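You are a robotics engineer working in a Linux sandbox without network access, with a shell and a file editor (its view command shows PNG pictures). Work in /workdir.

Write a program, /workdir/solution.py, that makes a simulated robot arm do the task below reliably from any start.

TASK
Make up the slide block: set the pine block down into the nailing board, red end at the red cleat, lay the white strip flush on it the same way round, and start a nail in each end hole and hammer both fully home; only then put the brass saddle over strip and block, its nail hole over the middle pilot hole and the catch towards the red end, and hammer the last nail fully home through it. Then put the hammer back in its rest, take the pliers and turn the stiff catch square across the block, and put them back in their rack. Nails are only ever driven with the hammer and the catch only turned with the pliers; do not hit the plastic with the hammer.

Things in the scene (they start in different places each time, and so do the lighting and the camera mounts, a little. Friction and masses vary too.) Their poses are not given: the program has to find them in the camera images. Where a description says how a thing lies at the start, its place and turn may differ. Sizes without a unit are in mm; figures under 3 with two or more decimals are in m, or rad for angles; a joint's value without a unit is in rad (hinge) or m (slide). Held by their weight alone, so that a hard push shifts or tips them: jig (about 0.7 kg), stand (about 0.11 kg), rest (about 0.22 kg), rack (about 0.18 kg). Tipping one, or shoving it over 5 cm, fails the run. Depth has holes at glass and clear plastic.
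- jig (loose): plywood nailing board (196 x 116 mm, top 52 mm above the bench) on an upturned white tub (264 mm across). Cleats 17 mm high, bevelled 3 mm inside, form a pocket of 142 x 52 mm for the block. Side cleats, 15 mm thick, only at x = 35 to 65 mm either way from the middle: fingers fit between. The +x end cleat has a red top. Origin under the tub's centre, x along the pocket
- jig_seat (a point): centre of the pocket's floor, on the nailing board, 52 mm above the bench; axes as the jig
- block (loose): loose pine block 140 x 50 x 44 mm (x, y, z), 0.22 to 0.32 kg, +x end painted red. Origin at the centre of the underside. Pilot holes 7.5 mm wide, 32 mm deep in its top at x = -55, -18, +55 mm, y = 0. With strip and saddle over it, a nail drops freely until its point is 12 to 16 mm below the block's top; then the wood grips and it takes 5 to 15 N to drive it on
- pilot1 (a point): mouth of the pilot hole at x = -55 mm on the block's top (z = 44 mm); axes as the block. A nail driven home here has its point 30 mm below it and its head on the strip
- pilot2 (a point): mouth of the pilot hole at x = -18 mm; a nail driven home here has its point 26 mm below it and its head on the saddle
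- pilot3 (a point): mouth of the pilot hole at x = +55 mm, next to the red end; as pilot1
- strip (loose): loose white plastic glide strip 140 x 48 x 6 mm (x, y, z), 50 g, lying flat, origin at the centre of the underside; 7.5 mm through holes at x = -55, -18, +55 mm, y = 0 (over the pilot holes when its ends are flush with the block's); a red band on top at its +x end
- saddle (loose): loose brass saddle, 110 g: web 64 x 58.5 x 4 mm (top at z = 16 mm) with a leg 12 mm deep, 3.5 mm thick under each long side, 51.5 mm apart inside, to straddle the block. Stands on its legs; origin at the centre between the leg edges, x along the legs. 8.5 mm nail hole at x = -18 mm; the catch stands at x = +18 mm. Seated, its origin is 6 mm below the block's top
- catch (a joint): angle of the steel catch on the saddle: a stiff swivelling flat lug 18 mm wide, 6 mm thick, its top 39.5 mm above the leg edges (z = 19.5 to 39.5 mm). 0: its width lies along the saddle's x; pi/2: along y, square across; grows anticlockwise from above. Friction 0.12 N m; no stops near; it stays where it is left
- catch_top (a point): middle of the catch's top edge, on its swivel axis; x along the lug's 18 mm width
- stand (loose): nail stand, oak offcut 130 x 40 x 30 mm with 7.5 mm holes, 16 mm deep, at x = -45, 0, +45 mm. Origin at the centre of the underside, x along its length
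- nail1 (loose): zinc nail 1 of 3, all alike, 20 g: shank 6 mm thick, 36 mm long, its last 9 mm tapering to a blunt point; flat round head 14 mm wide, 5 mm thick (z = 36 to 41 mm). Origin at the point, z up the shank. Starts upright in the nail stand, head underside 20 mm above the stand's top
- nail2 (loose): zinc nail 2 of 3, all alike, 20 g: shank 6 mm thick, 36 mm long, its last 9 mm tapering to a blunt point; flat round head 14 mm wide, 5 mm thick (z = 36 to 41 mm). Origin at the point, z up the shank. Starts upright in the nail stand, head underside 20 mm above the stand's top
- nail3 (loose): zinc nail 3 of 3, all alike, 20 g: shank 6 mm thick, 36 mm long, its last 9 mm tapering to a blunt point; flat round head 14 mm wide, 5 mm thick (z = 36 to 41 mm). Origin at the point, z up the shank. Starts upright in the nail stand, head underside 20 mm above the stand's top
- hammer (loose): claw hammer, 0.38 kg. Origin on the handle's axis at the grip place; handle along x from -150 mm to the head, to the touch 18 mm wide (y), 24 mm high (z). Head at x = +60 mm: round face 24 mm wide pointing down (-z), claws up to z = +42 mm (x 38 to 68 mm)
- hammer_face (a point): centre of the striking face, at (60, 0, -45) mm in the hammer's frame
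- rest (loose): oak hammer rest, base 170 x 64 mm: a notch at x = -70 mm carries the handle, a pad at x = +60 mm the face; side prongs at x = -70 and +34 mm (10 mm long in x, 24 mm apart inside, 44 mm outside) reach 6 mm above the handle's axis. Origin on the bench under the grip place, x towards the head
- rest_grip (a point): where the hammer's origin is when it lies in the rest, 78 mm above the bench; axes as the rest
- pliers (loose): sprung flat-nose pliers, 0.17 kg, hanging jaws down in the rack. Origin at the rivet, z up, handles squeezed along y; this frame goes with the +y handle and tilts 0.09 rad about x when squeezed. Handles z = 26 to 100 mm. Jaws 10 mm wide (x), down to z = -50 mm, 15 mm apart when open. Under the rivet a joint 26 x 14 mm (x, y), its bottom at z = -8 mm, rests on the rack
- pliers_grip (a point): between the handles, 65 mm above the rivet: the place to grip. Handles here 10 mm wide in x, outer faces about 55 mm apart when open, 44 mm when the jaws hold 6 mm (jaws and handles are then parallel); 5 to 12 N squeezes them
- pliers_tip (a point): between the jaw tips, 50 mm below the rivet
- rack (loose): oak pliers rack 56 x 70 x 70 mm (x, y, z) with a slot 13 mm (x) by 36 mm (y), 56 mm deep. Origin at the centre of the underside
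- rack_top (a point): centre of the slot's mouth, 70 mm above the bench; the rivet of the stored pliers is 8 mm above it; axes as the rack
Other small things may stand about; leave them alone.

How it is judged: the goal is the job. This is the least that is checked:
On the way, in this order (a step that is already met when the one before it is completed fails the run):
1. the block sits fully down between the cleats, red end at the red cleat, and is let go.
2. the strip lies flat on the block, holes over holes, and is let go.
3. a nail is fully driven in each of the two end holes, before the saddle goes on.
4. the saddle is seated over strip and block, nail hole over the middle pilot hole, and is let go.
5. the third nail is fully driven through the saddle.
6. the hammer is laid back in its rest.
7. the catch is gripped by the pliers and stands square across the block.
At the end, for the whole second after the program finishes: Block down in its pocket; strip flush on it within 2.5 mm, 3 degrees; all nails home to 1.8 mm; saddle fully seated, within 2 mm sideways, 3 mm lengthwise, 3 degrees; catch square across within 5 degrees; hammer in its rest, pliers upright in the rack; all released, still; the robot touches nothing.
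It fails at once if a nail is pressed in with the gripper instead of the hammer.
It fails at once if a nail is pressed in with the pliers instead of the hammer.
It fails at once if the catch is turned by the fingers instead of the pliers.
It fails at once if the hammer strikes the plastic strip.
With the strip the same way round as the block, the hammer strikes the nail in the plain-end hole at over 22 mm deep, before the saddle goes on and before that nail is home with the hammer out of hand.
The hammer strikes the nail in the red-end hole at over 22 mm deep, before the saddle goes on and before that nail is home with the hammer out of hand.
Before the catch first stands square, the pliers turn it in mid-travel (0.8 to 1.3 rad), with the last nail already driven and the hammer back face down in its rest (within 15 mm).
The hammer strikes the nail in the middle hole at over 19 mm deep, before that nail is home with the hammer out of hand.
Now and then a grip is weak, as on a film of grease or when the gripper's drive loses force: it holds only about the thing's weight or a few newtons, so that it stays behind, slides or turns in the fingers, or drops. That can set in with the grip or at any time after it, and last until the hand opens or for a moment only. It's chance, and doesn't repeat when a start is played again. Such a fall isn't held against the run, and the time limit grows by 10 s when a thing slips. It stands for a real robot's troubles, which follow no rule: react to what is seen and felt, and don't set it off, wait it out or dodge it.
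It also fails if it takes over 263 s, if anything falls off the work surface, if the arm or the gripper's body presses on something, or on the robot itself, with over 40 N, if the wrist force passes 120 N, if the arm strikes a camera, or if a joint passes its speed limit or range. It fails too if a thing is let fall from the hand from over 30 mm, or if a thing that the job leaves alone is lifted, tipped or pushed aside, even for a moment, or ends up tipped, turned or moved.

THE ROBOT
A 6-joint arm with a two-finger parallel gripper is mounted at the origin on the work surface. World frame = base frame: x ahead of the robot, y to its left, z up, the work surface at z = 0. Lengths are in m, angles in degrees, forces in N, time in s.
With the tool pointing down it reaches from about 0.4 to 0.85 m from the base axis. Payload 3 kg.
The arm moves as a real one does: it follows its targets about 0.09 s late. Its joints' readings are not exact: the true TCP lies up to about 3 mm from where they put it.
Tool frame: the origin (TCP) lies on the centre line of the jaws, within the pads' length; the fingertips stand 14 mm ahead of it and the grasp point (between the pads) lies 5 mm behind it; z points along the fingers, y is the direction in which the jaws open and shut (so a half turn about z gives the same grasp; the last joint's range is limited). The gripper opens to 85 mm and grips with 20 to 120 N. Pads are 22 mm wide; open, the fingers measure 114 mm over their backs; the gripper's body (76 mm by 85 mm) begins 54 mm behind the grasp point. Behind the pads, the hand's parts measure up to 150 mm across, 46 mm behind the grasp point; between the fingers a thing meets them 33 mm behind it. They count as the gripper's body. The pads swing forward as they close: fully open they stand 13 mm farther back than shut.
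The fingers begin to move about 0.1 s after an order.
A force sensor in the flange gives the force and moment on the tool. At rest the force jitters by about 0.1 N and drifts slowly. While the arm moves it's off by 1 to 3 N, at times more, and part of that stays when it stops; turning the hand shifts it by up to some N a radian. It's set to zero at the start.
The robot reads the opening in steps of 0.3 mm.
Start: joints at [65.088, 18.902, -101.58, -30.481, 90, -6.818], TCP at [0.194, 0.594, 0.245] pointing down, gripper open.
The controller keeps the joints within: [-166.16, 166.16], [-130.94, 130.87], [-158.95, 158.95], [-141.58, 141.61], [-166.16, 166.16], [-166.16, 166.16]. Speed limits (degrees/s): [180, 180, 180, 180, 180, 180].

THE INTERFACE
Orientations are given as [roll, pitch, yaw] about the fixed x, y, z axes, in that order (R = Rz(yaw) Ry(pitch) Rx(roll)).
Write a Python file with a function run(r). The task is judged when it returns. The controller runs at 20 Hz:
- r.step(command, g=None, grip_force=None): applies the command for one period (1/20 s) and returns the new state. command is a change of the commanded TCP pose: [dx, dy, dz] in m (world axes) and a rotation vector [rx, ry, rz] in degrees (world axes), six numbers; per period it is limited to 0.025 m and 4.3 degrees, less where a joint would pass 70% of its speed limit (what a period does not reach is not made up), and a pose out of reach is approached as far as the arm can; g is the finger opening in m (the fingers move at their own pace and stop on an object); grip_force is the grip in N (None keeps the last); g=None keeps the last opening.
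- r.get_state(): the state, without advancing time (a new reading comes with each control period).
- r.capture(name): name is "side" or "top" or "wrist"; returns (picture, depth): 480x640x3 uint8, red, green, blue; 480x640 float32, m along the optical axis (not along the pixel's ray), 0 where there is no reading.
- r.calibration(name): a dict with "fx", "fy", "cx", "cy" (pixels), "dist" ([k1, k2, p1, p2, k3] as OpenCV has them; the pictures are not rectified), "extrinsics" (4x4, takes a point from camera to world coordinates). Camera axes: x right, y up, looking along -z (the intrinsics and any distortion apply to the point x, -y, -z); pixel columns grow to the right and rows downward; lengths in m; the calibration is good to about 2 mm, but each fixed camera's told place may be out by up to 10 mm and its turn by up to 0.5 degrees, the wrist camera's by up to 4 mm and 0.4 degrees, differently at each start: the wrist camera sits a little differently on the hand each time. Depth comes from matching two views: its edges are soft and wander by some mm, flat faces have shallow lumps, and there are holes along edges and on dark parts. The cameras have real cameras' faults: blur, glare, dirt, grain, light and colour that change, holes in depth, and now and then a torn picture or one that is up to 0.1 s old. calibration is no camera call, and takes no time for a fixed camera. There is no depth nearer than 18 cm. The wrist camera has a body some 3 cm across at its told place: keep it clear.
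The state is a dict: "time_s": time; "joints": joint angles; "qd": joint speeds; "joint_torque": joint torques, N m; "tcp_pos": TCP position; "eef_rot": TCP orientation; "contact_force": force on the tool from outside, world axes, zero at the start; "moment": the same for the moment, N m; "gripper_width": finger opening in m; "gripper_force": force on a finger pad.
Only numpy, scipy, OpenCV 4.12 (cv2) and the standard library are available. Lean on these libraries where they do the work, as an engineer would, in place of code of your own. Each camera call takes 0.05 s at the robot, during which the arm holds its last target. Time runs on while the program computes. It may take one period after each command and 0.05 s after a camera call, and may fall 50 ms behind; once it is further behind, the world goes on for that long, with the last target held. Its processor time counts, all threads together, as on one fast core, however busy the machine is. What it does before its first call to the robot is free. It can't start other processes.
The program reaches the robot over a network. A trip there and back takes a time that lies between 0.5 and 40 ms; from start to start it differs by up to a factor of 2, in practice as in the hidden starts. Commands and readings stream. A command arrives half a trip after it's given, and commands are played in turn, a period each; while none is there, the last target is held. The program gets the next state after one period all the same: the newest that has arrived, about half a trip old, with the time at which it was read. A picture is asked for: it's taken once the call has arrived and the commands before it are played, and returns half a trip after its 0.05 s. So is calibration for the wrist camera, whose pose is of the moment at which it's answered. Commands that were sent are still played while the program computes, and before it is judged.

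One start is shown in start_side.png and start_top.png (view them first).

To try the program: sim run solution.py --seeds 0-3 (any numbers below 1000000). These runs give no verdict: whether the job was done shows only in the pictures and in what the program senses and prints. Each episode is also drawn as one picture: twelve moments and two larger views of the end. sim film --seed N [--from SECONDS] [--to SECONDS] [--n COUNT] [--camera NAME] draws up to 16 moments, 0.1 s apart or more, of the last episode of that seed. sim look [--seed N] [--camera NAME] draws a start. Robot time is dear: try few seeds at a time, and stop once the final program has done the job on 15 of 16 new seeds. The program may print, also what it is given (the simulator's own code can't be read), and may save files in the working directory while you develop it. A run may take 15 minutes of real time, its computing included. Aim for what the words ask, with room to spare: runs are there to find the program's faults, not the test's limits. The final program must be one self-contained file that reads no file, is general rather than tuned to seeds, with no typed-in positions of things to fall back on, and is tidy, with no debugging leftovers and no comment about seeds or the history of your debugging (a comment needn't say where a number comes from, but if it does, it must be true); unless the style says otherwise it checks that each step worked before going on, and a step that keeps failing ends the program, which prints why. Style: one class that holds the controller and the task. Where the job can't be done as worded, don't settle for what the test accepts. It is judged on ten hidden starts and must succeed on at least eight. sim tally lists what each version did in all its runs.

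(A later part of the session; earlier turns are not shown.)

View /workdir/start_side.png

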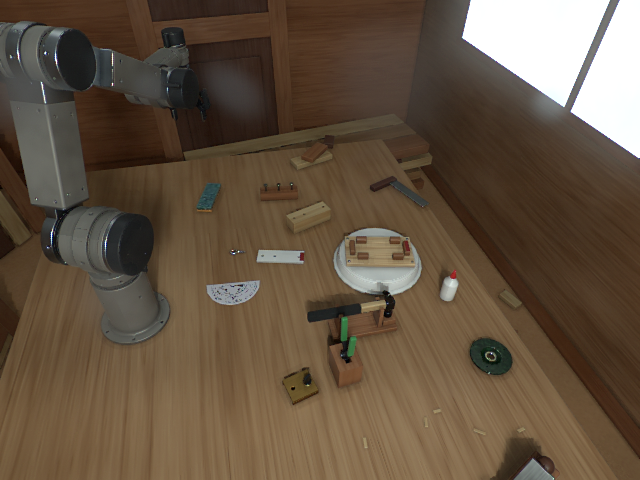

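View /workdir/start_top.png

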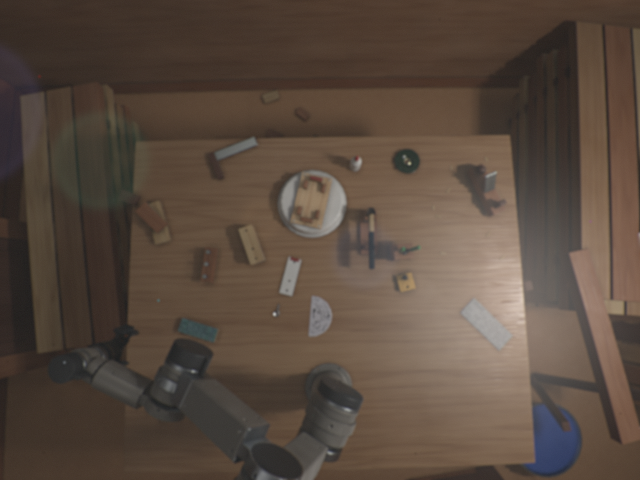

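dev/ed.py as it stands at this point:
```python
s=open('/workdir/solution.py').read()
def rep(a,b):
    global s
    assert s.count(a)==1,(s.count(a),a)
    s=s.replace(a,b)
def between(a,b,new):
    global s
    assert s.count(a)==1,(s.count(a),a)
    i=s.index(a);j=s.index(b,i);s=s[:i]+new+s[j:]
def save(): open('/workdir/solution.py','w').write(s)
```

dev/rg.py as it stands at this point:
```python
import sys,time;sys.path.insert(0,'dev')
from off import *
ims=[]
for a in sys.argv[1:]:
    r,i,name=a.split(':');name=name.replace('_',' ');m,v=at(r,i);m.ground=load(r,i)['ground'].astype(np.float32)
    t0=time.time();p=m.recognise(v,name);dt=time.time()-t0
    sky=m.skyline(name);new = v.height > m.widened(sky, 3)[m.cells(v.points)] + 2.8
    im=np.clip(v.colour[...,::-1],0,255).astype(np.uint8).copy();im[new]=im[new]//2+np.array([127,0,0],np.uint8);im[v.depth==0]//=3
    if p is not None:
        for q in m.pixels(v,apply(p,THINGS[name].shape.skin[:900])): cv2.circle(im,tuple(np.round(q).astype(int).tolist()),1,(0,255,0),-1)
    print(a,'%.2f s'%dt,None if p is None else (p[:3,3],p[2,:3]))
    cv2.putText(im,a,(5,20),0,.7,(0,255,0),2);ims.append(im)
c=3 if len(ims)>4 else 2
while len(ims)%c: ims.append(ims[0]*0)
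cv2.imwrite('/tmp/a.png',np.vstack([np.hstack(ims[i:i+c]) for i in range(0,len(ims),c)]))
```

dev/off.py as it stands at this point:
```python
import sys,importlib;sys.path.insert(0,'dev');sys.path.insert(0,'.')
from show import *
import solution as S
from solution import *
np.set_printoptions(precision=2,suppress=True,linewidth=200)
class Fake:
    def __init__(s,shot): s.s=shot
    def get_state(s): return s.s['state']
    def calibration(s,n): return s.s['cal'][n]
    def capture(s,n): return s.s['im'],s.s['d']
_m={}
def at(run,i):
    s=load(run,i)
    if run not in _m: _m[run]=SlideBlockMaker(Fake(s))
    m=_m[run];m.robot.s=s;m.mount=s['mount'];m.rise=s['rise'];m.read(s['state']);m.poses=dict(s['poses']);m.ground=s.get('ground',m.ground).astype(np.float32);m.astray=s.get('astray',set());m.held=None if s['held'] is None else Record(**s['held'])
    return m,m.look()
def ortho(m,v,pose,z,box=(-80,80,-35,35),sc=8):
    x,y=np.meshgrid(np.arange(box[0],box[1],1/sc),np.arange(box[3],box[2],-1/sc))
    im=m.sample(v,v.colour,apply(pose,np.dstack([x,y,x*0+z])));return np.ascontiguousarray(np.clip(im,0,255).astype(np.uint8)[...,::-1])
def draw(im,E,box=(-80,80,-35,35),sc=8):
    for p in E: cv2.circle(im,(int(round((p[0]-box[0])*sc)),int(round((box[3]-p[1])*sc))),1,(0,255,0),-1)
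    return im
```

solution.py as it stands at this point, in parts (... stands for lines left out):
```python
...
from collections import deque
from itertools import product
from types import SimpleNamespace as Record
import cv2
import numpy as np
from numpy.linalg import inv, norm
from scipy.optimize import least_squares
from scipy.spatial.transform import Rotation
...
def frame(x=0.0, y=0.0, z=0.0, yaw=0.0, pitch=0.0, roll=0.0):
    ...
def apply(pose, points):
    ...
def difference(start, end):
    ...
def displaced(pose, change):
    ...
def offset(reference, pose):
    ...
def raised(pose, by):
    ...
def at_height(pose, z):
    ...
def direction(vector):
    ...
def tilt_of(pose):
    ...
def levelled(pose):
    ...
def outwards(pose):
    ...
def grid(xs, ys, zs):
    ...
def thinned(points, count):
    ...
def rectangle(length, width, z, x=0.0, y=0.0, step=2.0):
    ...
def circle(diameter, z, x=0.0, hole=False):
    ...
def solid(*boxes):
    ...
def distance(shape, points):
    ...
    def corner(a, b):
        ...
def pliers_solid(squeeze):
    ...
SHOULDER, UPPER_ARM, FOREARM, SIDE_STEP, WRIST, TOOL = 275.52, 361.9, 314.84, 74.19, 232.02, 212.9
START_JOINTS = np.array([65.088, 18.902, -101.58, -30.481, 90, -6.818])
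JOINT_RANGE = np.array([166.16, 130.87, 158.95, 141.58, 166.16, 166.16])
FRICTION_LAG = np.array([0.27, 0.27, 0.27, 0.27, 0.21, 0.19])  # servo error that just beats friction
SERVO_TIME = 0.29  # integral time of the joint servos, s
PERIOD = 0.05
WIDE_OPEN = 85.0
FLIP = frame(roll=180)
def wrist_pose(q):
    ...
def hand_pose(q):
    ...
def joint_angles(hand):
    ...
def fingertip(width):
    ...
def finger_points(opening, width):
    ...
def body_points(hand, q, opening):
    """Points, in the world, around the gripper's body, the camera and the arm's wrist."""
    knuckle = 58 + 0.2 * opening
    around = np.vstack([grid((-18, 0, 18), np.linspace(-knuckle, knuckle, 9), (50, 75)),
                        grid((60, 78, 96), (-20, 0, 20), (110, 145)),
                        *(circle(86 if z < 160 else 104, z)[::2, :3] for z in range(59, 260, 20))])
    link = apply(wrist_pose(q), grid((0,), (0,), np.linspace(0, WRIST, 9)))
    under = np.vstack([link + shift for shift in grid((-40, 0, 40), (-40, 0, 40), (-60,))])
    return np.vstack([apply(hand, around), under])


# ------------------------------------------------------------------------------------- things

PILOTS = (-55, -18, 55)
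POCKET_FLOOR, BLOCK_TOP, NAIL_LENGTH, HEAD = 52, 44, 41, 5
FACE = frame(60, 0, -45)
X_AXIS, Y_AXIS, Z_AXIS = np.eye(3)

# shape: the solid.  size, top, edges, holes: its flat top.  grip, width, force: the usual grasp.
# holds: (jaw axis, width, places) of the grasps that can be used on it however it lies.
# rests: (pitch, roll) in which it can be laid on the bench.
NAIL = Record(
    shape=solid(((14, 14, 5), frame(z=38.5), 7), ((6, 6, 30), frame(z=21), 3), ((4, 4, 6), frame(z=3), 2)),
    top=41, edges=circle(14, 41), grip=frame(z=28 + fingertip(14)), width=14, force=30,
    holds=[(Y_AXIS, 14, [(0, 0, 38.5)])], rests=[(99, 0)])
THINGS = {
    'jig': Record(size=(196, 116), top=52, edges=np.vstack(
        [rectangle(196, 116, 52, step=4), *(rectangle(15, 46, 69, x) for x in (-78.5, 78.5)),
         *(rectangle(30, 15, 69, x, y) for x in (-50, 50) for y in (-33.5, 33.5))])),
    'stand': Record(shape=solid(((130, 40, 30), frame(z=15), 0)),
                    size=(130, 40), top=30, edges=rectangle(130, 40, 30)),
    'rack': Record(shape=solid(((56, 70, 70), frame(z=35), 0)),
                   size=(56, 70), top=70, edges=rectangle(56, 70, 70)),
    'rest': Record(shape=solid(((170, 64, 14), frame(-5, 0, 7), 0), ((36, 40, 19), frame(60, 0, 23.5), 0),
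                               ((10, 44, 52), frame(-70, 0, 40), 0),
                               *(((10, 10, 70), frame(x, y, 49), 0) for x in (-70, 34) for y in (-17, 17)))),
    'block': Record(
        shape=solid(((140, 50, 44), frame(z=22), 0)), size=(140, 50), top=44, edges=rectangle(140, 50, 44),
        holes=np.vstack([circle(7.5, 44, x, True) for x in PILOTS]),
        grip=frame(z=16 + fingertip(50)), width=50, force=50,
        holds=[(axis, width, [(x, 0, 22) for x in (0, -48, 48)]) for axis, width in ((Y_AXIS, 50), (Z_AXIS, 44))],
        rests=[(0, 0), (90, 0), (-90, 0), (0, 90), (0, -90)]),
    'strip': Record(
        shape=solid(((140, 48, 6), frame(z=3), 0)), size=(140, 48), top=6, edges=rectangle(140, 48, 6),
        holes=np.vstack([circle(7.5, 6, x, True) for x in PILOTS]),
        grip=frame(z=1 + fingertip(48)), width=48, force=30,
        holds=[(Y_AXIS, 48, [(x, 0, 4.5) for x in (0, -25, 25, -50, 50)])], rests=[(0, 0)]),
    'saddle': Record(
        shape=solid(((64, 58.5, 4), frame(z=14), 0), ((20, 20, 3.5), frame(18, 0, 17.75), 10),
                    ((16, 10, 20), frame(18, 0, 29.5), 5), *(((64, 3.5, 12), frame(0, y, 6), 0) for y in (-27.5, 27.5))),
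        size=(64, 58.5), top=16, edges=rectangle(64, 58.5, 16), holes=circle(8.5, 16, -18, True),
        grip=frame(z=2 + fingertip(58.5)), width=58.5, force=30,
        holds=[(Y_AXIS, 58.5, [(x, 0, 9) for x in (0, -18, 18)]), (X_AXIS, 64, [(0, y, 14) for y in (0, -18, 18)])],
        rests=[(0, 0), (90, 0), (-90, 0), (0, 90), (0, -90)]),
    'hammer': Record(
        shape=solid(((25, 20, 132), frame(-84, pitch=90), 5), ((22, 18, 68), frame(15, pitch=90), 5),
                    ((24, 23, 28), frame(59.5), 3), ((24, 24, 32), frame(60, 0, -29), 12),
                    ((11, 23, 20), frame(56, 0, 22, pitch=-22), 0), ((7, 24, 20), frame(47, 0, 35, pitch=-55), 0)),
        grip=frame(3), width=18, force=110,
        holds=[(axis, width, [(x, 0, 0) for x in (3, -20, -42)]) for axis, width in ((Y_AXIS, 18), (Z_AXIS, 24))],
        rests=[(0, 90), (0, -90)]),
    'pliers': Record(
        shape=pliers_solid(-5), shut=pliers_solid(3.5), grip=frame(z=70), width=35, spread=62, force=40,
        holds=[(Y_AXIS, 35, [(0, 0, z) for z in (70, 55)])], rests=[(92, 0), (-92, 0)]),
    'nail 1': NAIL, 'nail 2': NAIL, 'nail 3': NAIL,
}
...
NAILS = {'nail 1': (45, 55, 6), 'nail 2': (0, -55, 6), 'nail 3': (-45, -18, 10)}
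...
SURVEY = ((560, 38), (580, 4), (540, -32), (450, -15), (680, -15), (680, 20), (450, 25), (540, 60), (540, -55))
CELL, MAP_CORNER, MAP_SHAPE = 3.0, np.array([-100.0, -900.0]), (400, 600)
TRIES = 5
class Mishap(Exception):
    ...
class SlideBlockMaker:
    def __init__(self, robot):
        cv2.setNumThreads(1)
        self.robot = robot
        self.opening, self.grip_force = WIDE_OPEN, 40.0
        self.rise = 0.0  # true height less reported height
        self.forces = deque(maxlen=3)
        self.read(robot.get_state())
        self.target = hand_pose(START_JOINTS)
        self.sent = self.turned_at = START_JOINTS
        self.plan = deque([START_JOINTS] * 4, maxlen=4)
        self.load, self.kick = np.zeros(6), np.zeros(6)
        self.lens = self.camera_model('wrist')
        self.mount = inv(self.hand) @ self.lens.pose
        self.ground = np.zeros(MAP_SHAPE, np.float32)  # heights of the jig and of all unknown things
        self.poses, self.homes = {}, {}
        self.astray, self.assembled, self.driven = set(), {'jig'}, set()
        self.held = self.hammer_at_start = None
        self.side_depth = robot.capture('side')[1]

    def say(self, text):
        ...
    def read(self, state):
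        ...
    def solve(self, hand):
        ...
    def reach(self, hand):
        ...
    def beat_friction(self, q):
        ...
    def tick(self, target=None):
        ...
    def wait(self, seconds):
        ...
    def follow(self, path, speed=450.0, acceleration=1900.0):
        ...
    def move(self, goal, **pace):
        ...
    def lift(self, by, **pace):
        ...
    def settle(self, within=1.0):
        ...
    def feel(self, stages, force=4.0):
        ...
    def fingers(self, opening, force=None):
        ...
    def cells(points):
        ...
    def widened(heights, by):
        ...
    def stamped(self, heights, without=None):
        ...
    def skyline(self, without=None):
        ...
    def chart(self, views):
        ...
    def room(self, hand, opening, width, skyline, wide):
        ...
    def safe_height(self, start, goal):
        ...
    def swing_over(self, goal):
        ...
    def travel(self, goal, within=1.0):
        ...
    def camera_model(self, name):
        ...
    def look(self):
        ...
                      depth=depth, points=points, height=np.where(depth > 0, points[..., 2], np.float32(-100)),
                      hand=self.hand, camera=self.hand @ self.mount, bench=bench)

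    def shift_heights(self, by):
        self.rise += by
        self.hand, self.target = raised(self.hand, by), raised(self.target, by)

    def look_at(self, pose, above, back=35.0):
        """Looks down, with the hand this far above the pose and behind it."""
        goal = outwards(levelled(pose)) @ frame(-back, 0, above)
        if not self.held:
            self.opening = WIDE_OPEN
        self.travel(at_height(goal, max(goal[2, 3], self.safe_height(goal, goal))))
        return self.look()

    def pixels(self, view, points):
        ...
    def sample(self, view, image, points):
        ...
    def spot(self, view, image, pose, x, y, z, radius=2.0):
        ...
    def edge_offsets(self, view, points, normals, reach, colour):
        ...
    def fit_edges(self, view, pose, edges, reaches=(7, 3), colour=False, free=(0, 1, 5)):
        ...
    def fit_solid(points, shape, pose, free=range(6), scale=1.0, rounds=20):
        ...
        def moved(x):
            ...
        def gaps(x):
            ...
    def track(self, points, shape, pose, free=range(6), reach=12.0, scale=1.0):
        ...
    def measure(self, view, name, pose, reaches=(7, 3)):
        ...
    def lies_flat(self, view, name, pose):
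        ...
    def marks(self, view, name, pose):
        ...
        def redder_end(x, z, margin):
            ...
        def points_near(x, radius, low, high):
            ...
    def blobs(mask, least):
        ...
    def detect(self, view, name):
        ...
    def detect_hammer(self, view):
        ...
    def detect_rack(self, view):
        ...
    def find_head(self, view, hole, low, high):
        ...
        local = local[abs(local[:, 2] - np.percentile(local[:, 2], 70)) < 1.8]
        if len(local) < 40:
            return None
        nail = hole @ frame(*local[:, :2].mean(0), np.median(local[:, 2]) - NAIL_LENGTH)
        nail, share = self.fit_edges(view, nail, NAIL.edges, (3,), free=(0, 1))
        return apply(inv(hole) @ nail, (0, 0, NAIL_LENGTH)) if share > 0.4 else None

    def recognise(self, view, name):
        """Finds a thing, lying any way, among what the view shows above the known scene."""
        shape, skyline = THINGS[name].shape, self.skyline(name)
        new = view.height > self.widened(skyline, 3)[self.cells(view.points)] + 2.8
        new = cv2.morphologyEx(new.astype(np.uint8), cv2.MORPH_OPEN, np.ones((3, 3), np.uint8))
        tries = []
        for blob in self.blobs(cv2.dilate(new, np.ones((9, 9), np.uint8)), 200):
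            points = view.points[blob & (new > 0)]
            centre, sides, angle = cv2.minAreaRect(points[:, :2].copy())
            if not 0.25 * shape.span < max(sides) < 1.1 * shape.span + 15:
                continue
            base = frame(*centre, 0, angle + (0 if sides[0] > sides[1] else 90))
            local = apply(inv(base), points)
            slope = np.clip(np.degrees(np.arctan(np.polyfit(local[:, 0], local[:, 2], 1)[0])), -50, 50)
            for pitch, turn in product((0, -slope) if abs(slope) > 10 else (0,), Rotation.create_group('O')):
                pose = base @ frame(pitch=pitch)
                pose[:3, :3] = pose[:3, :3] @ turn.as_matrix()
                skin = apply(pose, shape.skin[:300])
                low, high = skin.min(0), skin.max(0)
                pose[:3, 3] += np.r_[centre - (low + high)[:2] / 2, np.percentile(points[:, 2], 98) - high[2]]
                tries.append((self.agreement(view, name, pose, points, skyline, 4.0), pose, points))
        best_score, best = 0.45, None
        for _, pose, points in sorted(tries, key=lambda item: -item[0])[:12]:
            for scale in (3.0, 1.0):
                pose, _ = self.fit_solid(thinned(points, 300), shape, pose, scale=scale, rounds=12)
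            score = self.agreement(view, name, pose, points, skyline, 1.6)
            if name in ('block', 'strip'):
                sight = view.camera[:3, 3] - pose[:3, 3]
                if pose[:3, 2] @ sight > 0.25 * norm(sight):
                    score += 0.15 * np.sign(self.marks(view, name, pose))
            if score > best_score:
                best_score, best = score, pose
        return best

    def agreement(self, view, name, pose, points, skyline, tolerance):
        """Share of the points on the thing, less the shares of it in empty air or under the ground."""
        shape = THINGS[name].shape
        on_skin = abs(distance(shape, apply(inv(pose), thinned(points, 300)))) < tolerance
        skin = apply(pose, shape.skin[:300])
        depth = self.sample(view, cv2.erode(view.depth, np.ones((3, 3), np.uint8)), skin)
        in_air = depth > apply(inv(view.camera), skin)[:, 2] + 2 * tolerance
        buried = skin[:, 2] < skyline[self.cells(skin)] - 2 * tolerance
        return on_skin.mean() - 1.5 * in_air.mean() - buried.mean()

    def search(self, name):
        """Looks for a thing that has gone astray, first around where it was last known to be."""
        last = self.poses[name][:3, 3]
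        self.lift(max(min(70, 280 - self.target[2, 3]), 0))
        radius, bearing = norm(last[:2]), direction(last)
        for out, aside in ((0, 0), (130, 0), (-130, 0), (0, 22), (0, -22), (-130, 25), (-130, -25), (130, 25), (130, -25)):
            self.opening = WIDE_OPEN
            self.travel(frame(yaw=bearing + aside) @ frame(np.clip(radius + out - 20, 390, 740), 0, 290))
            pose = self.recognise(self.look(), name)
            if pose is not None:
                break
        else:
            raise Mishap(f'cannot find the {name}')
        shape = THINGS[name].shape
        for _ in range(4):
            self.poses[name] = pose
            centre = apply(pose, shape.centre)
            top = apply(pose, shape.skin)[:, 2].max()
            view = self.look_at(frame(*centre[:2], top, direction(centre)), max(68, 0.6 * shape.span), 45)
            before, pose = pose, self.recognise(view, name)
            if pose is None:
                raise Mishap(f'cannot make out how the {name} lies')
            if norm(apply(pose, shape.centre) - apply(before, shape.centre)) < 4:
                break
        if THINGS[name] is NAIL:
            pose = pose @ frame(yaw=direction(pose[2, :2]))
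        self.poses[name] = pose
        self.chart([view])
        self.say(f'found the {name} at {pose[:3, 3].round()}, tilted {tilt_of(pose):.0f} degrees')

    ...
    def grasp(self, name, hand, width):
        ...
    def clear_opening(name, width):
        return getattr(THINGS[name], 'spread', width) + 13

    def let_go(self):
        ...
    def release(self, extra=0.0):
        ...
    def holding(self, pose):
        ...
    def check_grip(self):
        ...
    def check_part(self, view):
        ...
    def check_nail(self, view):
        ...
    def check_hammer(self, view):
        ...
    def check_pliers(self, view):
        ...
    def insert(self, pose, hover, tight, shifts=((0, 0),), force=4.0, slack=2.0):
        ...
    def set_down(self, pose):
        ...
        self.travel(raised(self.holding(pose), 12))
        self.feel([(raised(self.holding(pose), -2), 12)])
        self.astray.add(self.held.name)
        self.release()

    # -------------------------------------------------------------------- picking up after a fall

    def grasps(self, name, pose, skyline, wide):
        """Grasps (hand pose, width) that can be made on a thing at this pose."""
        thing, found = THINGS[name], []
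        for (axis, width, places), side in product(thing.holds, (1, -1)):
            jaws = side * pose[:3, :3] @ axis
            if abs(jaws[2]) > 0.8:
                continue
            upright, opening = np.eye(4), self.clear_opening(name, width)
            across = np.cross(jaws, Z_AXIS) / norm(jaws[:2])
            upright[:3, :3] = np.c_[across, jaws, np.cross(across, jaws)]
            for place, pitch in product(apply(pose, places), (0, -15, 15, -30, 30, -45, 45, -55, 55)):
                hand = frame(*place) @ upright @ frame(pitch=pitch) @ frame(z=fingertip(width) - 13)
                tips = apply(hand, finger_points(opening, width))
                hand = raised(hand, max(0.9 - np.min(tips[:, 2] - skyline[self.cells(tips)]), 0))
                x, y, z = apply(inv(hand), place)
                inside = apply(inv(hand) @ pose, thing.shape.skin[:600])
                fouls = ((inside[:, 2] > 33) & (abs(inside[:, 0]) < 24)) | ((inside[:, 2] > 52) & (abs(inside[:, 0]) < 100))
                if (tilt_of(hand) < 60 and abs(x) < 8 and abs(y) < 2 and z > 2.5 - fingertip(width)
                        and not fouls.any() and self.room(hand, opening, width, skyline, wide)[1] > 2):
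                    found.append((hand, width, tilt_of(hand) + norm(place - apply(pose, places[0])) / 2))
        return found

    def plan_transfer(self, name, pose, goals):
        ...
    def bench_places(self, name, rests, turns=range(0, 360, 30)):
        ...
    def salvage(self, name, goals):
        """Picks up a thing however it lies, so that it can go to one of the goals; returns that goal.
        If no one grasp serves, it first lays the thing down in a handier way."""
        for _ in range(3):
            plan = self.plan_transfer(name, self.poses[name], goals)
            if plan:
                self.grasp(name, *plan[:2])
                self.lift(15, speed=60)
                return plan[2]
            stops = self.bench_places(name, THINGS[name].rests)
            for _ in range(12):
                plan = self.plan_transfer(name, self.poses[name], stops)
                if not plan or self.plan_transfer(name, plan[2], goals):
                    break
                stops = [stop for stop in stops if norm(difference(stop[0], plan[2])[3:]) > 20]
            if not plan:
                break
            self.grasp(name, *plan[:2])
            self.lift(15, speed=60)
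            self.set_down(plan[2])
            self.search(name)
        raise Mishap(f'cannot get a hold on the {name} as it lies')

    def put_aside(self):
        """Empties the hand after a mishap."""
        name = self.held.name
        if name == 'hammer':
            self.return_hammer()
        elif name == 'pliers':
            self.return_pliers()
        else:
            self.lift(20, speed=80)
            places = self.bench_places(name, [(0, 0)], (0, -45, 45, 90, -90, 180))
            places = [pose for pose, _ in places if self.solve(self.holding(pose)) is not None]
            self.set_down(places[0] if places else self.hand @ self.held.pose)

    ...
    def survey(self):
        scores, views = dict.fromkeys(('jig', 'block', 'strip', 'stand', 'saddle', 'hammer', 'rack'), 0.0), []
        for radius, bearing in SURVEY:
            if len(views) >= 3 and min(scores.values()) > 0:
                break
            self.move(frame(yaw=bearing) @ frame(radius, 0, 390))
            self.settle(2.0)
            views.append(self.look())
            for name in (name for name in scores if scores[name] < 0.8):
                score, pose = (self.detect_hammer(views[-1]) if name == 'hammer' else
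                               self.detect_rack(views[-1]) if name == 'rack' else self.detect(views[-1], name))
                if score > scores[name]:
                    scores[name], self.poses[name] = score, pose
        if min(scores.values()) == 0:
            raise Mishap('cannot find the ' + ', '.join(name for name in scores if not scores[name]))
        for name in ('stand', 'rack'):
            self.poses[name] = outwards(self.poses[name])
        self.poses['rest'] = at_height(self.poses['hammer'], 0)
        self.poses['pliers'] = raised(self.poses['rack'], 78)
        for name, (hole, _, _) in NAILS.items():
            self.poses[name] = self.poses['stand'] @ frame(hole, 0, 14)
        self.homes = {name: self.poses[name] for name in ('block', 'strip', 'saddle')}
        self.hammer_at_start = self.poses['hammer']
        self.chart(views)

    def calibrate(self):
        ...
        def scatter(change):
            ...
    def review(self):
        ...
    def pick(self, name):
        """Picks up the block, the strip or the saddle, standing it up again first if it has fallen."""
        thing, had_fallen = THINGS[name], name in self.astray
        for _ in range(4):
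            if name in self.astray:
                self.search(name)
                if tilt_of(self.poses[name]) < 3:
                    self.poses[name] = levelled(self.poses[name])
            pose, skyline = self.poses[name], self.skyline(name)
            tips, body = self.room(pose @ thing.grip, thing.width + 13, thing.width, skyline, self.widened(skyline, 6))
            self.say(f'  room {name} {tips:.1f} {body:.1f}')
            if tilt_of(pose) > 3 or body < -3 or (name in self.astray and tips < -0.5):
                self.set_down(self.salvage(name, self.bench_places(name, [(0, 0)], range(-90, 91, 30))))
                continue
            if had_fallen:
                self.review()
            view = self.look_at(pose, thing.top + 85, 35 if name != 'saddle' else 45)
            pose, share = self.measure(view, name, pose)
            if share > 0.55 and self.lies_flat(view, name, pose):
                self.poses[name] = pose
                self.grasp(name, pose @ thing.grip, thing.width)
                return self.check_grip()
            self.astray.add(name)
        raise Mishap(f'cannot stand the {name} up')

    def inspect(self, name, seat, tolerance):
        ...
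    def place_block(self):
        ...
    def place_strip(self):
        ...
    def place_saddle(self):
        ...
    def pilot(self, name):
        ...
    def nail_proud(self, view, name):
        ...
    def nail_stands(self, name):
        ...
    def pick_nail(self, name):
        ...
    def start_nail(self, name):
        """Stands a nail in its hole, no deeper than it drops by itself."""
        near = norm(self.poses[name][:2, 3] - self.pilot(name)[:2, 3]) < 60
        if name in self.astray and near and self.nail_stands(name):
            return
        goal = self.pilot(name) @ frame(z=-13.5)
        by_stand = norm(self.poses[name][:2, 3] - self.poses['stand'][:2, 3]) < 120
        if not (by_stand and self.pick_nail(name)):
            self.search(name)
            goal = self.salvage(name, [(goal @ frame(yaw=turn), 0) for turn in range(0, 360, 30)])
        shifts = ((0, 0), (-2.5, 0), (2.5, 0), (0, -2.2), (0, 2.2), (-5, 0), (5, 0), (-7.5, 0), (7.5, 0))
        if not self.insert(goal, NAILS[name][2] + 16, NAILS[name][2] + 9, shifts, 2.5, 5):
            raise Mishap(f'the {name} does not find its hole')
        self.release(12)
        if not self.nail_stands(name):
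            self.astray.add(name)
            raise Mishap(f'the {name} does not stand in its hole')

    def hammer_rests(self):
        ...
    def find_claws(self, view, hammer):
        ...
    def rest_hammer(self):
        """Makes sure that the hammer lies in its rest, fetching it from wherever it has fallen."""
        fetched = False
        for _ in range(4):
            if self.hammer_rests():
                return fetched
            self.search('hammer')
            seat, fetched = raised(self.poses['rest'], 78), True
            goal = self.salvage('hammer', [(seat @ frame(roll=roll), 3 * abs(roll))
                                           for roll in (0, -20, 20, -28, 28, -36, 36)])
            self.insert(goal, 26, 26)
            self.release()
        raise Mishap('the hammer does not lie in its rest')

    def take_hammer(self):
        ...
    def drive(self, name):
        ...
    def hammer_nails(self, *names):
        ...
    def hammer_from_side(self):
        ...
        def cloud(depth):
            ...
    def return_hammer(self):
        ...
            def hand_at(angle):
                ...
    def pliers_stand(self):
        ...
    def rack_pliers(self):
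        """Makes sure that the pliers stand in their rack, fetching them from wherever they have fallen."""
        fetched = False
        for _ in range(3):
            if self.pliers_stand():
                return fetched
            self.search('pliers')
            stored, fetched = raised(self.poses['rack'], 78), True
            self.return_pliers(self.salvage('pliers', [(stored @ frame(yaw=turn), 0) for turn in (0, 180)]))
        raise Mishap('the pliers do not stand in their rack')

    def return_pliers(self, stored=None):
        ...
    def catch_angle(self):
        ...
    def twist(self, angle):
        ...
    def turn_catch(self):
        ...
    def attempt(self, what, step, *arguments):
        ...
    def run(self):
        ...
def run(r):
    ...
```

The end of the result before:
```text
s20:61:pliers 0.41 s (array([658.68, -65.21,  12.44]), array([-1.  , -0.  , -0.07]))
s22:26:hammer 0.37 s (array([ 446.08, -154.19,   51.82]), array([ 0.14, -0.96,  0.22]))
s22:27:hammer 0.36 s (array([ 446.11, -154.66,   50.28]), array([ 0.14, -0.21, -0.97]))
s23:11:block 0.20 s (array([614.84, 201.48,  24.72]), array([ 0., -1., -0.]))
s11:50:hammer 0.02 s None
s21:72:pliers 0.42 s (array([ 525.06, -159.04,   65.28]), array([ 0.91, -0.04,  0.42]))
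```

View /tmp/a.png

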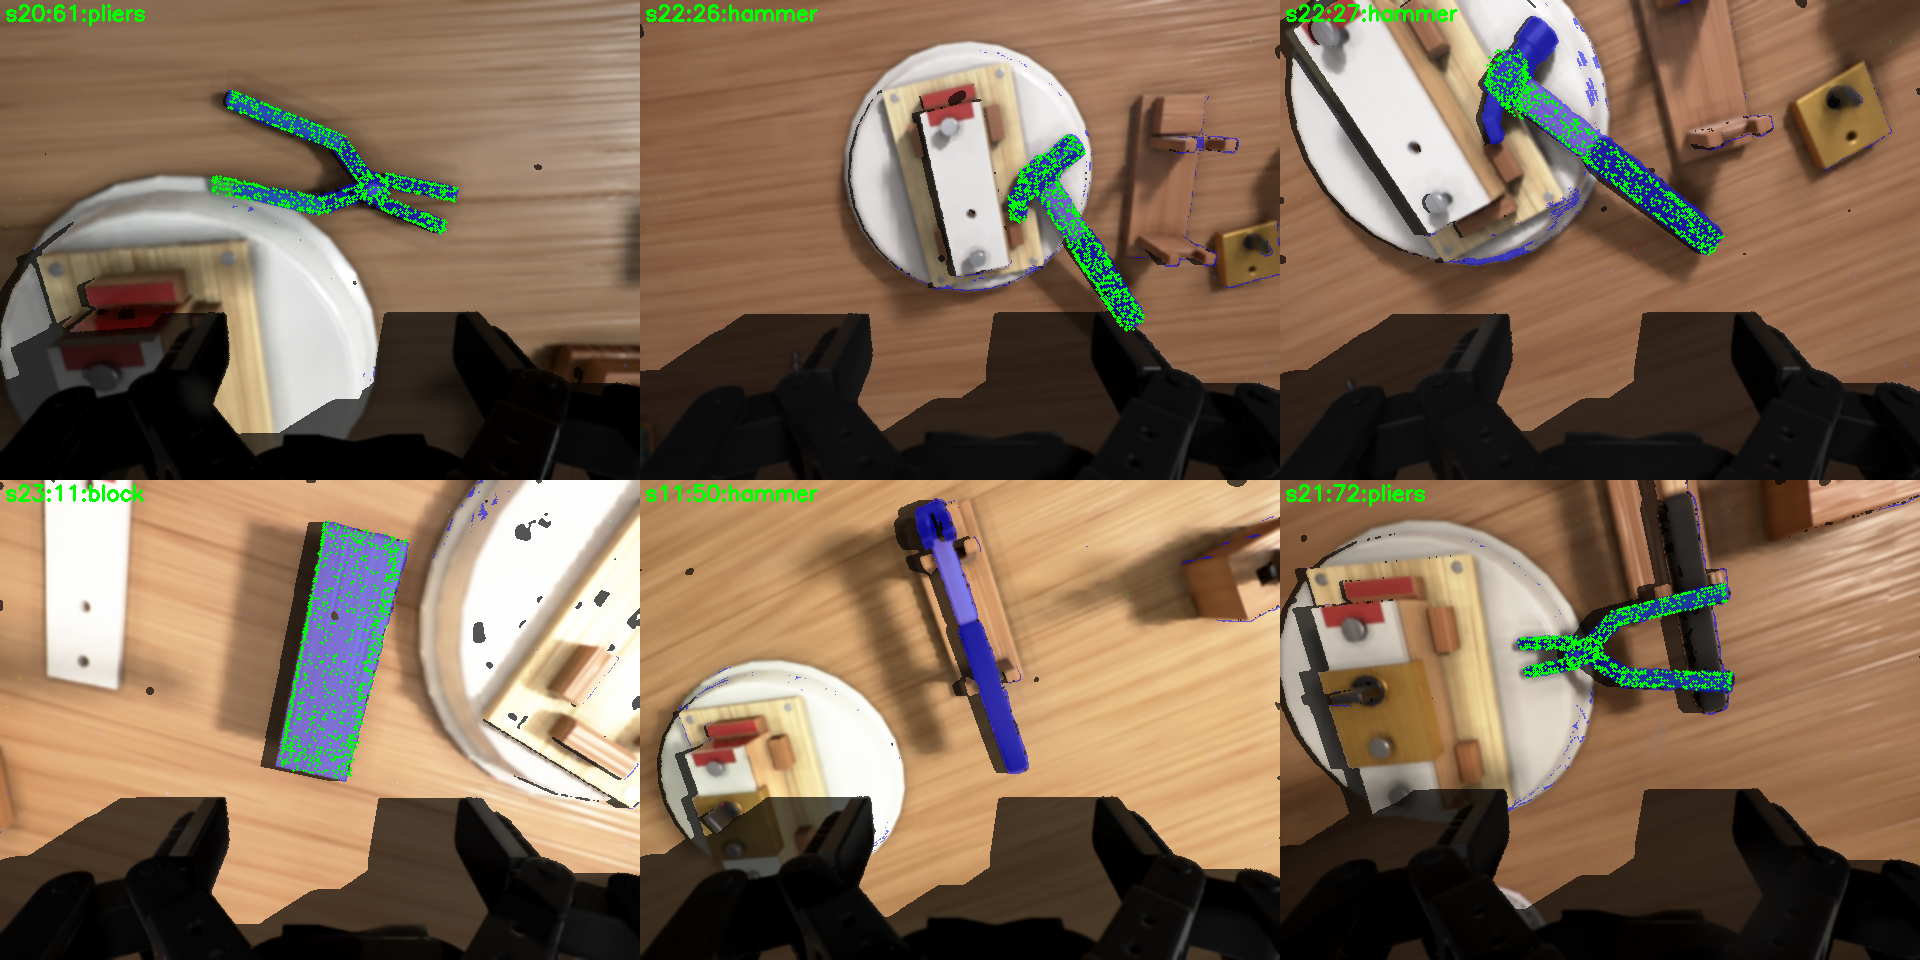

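```bash
cd /workdir && python3 - <<'E'
import sys;sys.path.insert(0,'dev')
from ed import *
between("    def recognise(self, view, name):","    def agreement",'''    def recognise(self, view, name):
        """Finds a thing, lying any way, among what the view shows above the known scene."""
        shape, skyline, square = THINGS[name].shape, self.skyline(name), np.ones((3, 3), np.uint8)
        new = view.height > self.widened(skyline, 3)[self.cells(view.points)] + 3.8
        smooth = cv2.morphologyEx(view.depth, cv2.MORPH_GRADIENT, square) < 6
        new = cv2.morphologyEx((new & smooth).astype(np.uint8), cv2.MORPH_OPEN, square)
        tries = []
        for blob in self.blobs(cv2.dilate(new, square, iterations=6), 300):
            points = thinned(view.points[blob & (new > 0)], 300)
            if len(points) > 40:
                tries += [(self.agreement(view, name, pose, points, skyline, 4.0), pose, points)
                          for pose in self.guesses(name, points)]
        best_score, best = 0.5, None
        for _, pose, points in sorted(tries, key=lambda item: -item[0])[:16]:
            for scale in (3.0, 1.0):
                pose, _ = self.fit_solid(points, shape, pose, scale=scale, rounds=12)
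            score = self.agreement(view, name, pose, points, skyline, 1.6)
            sight = view.camera[:3, 3] - pose[:3, 3]
            if name in ('block', 'strip') and pose[:3, 2] @ sight > 0.35 * norm(sight):
                score += 0.15 * np.sign(self.marks(view, name, pose))
            if score > best_score:
                best_score, best = score, pose
        self.say(f'  recognise {best_score:.2f}')
        return best

    def guesses(self, name, points):
        """Rough poses of a thing that these points may belong to: where it was last seen, and each of
        the 24 ways of lying square with the points' own axes."""
        shape = THINGS[name].shape
        centre, sides, angle = cv2.minAreaRect(points[:, :2].copy())
        if not 0.2 * shape.span < max(sides) < 1.3 * shape.span + 15:
            return []
        lengthwise = np.linalg.eigh(np.cov(points.T))[1][:, 2]
        bases = (frame(yaw=angle), frame(yaw=direction(lengthwise), pitch=-np.degrees(np.arcsin(lengthwise[2]))))
        poses = [self.poses[name]]
        for base, turn in product(bases, Rotation.create_group('O').as_matrix()):
            pose = base.copy()
            pose[:3, :3] = base[:3, :3] @ turn
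            low, high = np.percentile(apply(inv(base), points), (1, 99), axis=0)
            skin = shape.skin[:300] @ turn.T
            shift = (low + high - skin.min(0) - skin.max(0)) / 2
            pose[:3, 3] = apply(base, (*shift[:2], high[2] - skin[:, 2].max()))
            poses.append(pose)
        return poses

''')
rep('''    def look_at(self, pose, above, back=35.0):
        """Looks down, with the hand this far above the pose and behind it."""
        goal = outwards(levelled(pose)) @ frame(-back, 0, above)
''','''    def look_at(self, pose, above, back=35.0, lean=0.0):
        """Looks down, with the hand this far above the pose and behind it, and leaning to the right."""
        goal = outwards(levelled(pose)) @ frame(roll=lean) @ frame(-back, 0, above)
''')
rep('''            view = self.look_at(frame(*centre[:2], top, direction(centre)), max(68, 0.6 * shape.span), 45)
''','''            target, lean = frame(*centre[:2], top, direction(centre)), 0
            if name == 'block' and abs(pose[2, 2]) < 0.5:
                # On its side or end, it shows which face has the holes only to a slanting view.
                target = outwards(frame(*centre[:2], top, direction(pose[:, 2]) + 90))
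                lean = 35 * np.sign(offset(target, self.poses['jig'])[1])
            view = self.look_at(target, max(68, 0.6 * shape.span), 45, lean)
''')
rep('''            if norm(apply(pose, shape.centre) - apply(before, shape.centre)) < 4:
''','''            if norm(apply(pose, shape.centre) - apply(before, shape.centre)) < 5:
''')
between("    def grasps(self, name, pose","    def put_aside",'''    def grasps(self, name, holds, skyline, wide):
        """The grasps (hand pose, width, cost) that can be made on a thing as it lies."""
        pose, found = self.poses[name], []
        for (axis, width, places), side in product(holds, (1, -1)):
            jaws = side * pose[:3, :3] @ axis
            if abs(jaws[2]) > 0.85:
                continue
            upright, opening = np.eye(4), self.clear_opening(name, width)
            across = np.cross(jaws, Z_AXIS) / norm(jaws[:2])
            upright[:3, :3] = np.c_[across, jaws, np.cross(across, jaws)]
            for place, pitch in product(apply(pose, places), (0, -15, 15, -30, 30, -45, 45, -55, 55)):
                hand = frame(*place) @ upright @ frame(pitch=pitch) @ frame(z=fingertip(width) - 13)
                tips = apply(hand, finger_points(opening, width))
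                hand = raised(hand, max(0.9 - np.min(tips[:, 2] - skyline[self.cells(tips)]), 0))
                x, y, z = apply(inv(hand), place)
                aside, _, behind = apply(inv(hand) @ pose, THINGS[name].shape.skin[:600]).T
                fouls = ((behind > 33) & (abs(aside) < 24)) | ((behind > 52) & (abs(aside) < 100))
                if (tilt_of(hand) < 62 and abs(x) < 8 and abs(y) < 2 and z > 2.5 - fingertip(width)
                        and not fouls.any() and self.room(hand, opening, width, skyline, wide)[1] > 2
                        and self.solve(raised(hand, 110)) is not None):
                    found.append((hand, width, tilt_of(hand) + norm(place - apply(pose, places[0])) / 2))
        return found

    def take_for(self, name, goals, holds):
        """Picks a thing up with the easiest of the holds that can bring it to one of the (goal, cost)
        pairs.  Returns that goal, or None if there is no such hold."""
        skyline = self.skyline(name)
        wide, options = self.widened(skyline, 9), []
        for hand, width, cost in self.grasps(name, holds, skyline, wide):
            grip = inv(self.poses[name]) @ hand
            for goal, goal_cost in goals:
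                placed = goal @ grip
                if placed[2, 2] > 0.3:
                    turn = 1 - placed[:3, 0] @ hand[:3, 0]
                    options.append((cost + goal_cost + tilt_of(placed) + 10 * turn, hand, width, goal, placed))
        for _, hand, width, goal, placed in sorted(options, key=lambda option: option[0])[:1500]:
            tips, body = self.room(placed, self.clear_opening(name, width), width, skyline, wide)
            if tips > 0 and body > 4 and self.solve(raised(placed, 110)) is not None:
                self.say(f'  plan width {width} tilt {tilt_of(hand):.0f} -> {tilt_of(placed):.0f} goal {goal[:3, 3].round()} tilt {tilt_of(goal):.0f}')
                self.grasp(name, hand, width)
                self.lift(15, speed=60)
                return goal
        return None

    def bench_places(self, name, rests):
        """Free poses for a thing on the bench, about where the parts lay at the start."""
        shape, wide, places = THINGS[name].shape, self.widened(self.skyline(name), 12), []
        homes = [*self.homes, (self.homes[0] + self.homes[1]) / 2]
        for home, (pitch, roll), turn in product(homes, rests, (0, 30, -30, 60, -60, 90, -90, 135, -135, 180)):
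            pose = frame(yaw=direction(home) + turn, pitch=pitch, roll=roll)
            skin = apply(pose, shape.skin[:400])
            pose[:3, 3] = np.r_[home - apply(pose, shape.centre)[:2], -skin[:, 2].min()]
            if wide[self.cells(skin + pose[:3, 3])].max() < 3:
                places.append(pose)
        return places

    def lay_handier(self, name):
        """Lays a thing down in a free place, as nearly upright as one grasp can bring it."""
        thing = THINGS[name]
        places = [(pose, 3 * tilt_of(pose) + 15 * (1 - pose[:2, 0] @ pose[:2, 3] / norm(pose[:2, 3])))
                  for pose in self.bench_places(name, thing.rests)]
        goal = self.take_for(name, places, thing.holds + getattr(thing, 'spare_holds', []))
        if goal is None:
            raise Mishap(f'cannot get a hold on the {name} as it lies')
        self.set_down(goal)

    def salvage(self, name, goals):
        """Finds a thing and picks it up so that it can go to one of the goals; returns that goal."""
        for _ in range(3):
            self.search(name)
            goal = self.take_for(name, goals, THINGS[name].holds)
            if goal is not None:
                return goal
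            self.lay_handier(name)
        raise Mishap(f'cannot bring the {name} back')

''')
rep('''            places = self.bench_places(name, [(0, 0)], (0, -45, 45, 90, -90, 180))
            places = [pose for pose, _ in places if self.solve(self.holding(pose)) is not None]
''','''            places = [pose for pose in self.bench_places(name, [(0, 0)]) if self.solve(self.holding(pose)) is not None]
''')
rep("self.homes = {name: self.poses[name] for name in ('block', 'strip', 'saddle')}","self.homes = [self.poses[name][:2, 3] for name in ('block', 'strip', 'saddle')]")
rep("self.poses, self.homes = {}, {}","self.poses, self.homes = {}, []")
rep("self.set_down(self.salvage(name, self.bench_places(name, [(0, 0)], range(-90, 91, 30))))","self.lay_handier(name)")
rep('''            self.search(name)
            goal = self.salvage(name, [(goal''','''            goal = self.salvage(name, [(goal''')
rep('''            self.search('hammer')
            seat, fetched''','''            seat, fetched''')
rep('''            self.search('pliers')
''','')
rep("        return getattr(THINGS[name], 'spread', width) + 13","        return 13 + (PLIERS_SPREAD if (name, width) == ('pliers', THINGS['pliers'].width) else width)")
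rep("width=35, spread=62, force=40,","width=35, force=40,")
rep("POCKET_FLOOR, BLOCK_TOP, NAIL_LENGTH, HEAD = 52, 44, 41, 5","POCKET_FLOOR, BLOCK_TOP, NAIL_LENGTH, HEAD, PLIERS_SPREAD = 52, 44, 41, 5, 62")
rep('''for z in (70, 55)])], rests=[(92, 0), (-92, 0)]),''','''for z in (70, 55)])], rests=[(94, 0), (-94, 0)],
        spare_holds=[(frame(roll=-5 * side)[:3, 1], 9, [(0, side * (17.6 + 0.087 * z), z) for z in (44, 62, 80)])
                     for side in (1, -1)]),''')
rep("rests=[(0, 0), (90, 0), (-90, 0), (0, 90), (0, -90)]),\n    'strip'","rests=[(0, roll) for roll in (0, 35, -35, 90, -90, 125, -125)]),\n    'strip'")
rep("for x in (0, -25, 25, -50, 50)])], rests=[(0, 0)]),","for x in (0, -25, 25, -55, 55)])], rests=[(0, 0), (65, 0), (-65, 0)]),")
rep("rests=[(0, 0), (90, 0), (-90, 0), (0, 90), (0, -90)]),\n    'hammer'","rests=[(0, 0), (45, 0), (-45, 0), (0, 45), (0, -45), (-90, 0), (0, 90), (0, -90)]),\n    'hammer'")
rep("# rests: (pitch, roll) in which it can be laid on the bench.","# spare_holds: those good only for laying it down.  rests: (pitch, roll) in which it can be let go\n# on the bench, to stay so or to tip on to the nearest face.")
save()
E
sed -i "s/m.astray=s.get('astray',set());/m.astray=s.get('astray',set());m.homes=[load(run,9)['poses'][n][:2,3] for n in ('block','strip','saddle')] if i!=0 and int(i)>9 else [];/" dev/off.py
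python3 dev/rg.py s20:61:pliers s22:26:hammer s22:27:hammer s23:11:block s11:50:hammer s21:72:pliers s10:47:nail_3 s10:48:nail_3 s14:43:saddle
```

View /tmp/a.png

```text
126.9 s:   recognise 0.97
s20:61:pliers 0.51 s (array([659.22, -63.88,  12.28]), array([-1.  , -0.  , -0.06]))
 65.7 s:   recognise 0.92
s22:26:hammer 0.42 s (array([ 445.91, -154.41,   51.85]), array([ 0.14, -0.96,  0.22]))
 67.2 s:   recognise 0.92
s22:27:hammer 0.42 s (array([ 446.64, -155.55,   52.02]), array([ 0.14, -0.96,  0.23]))
 25.9 s:   recognise 1.00
s23:11:block 0.15 s (array([617.54, 159.14,  24.64]), array([-0., -1.,  0.]))
105.6 s:   recognise 0.94
s11:50:hammer 0.36 s (array([ 553.98, -230.11,   78.36]), array([ 0.  , -0.05,  1.  ]))
156.8 s:   recognise 1.00
s21:72:pliers 0.47 s (array([ 525.22, -158.94,   65.24]), array([ 0.91, -0.04,  0.42]))
 98.0 s:   recognise 0.73
s10:47:nail_3 0.26 s (array([227.47, 433.34,   9.84]), array([ 0.  , -0.97,  0.22]))
 99.3 s:   recognise 0.74
s10:48:nail_3 0.27 s (array([494.02,  64.07,  89.91]), array([0.17, 0.24, 0.96]))
 97.9 s:   recognise 0.65
s14:43:saddle 0.40 s (array([694.77,  -4.19, 118.14]), array([-0.01, -0.  , -1.  ]))
```

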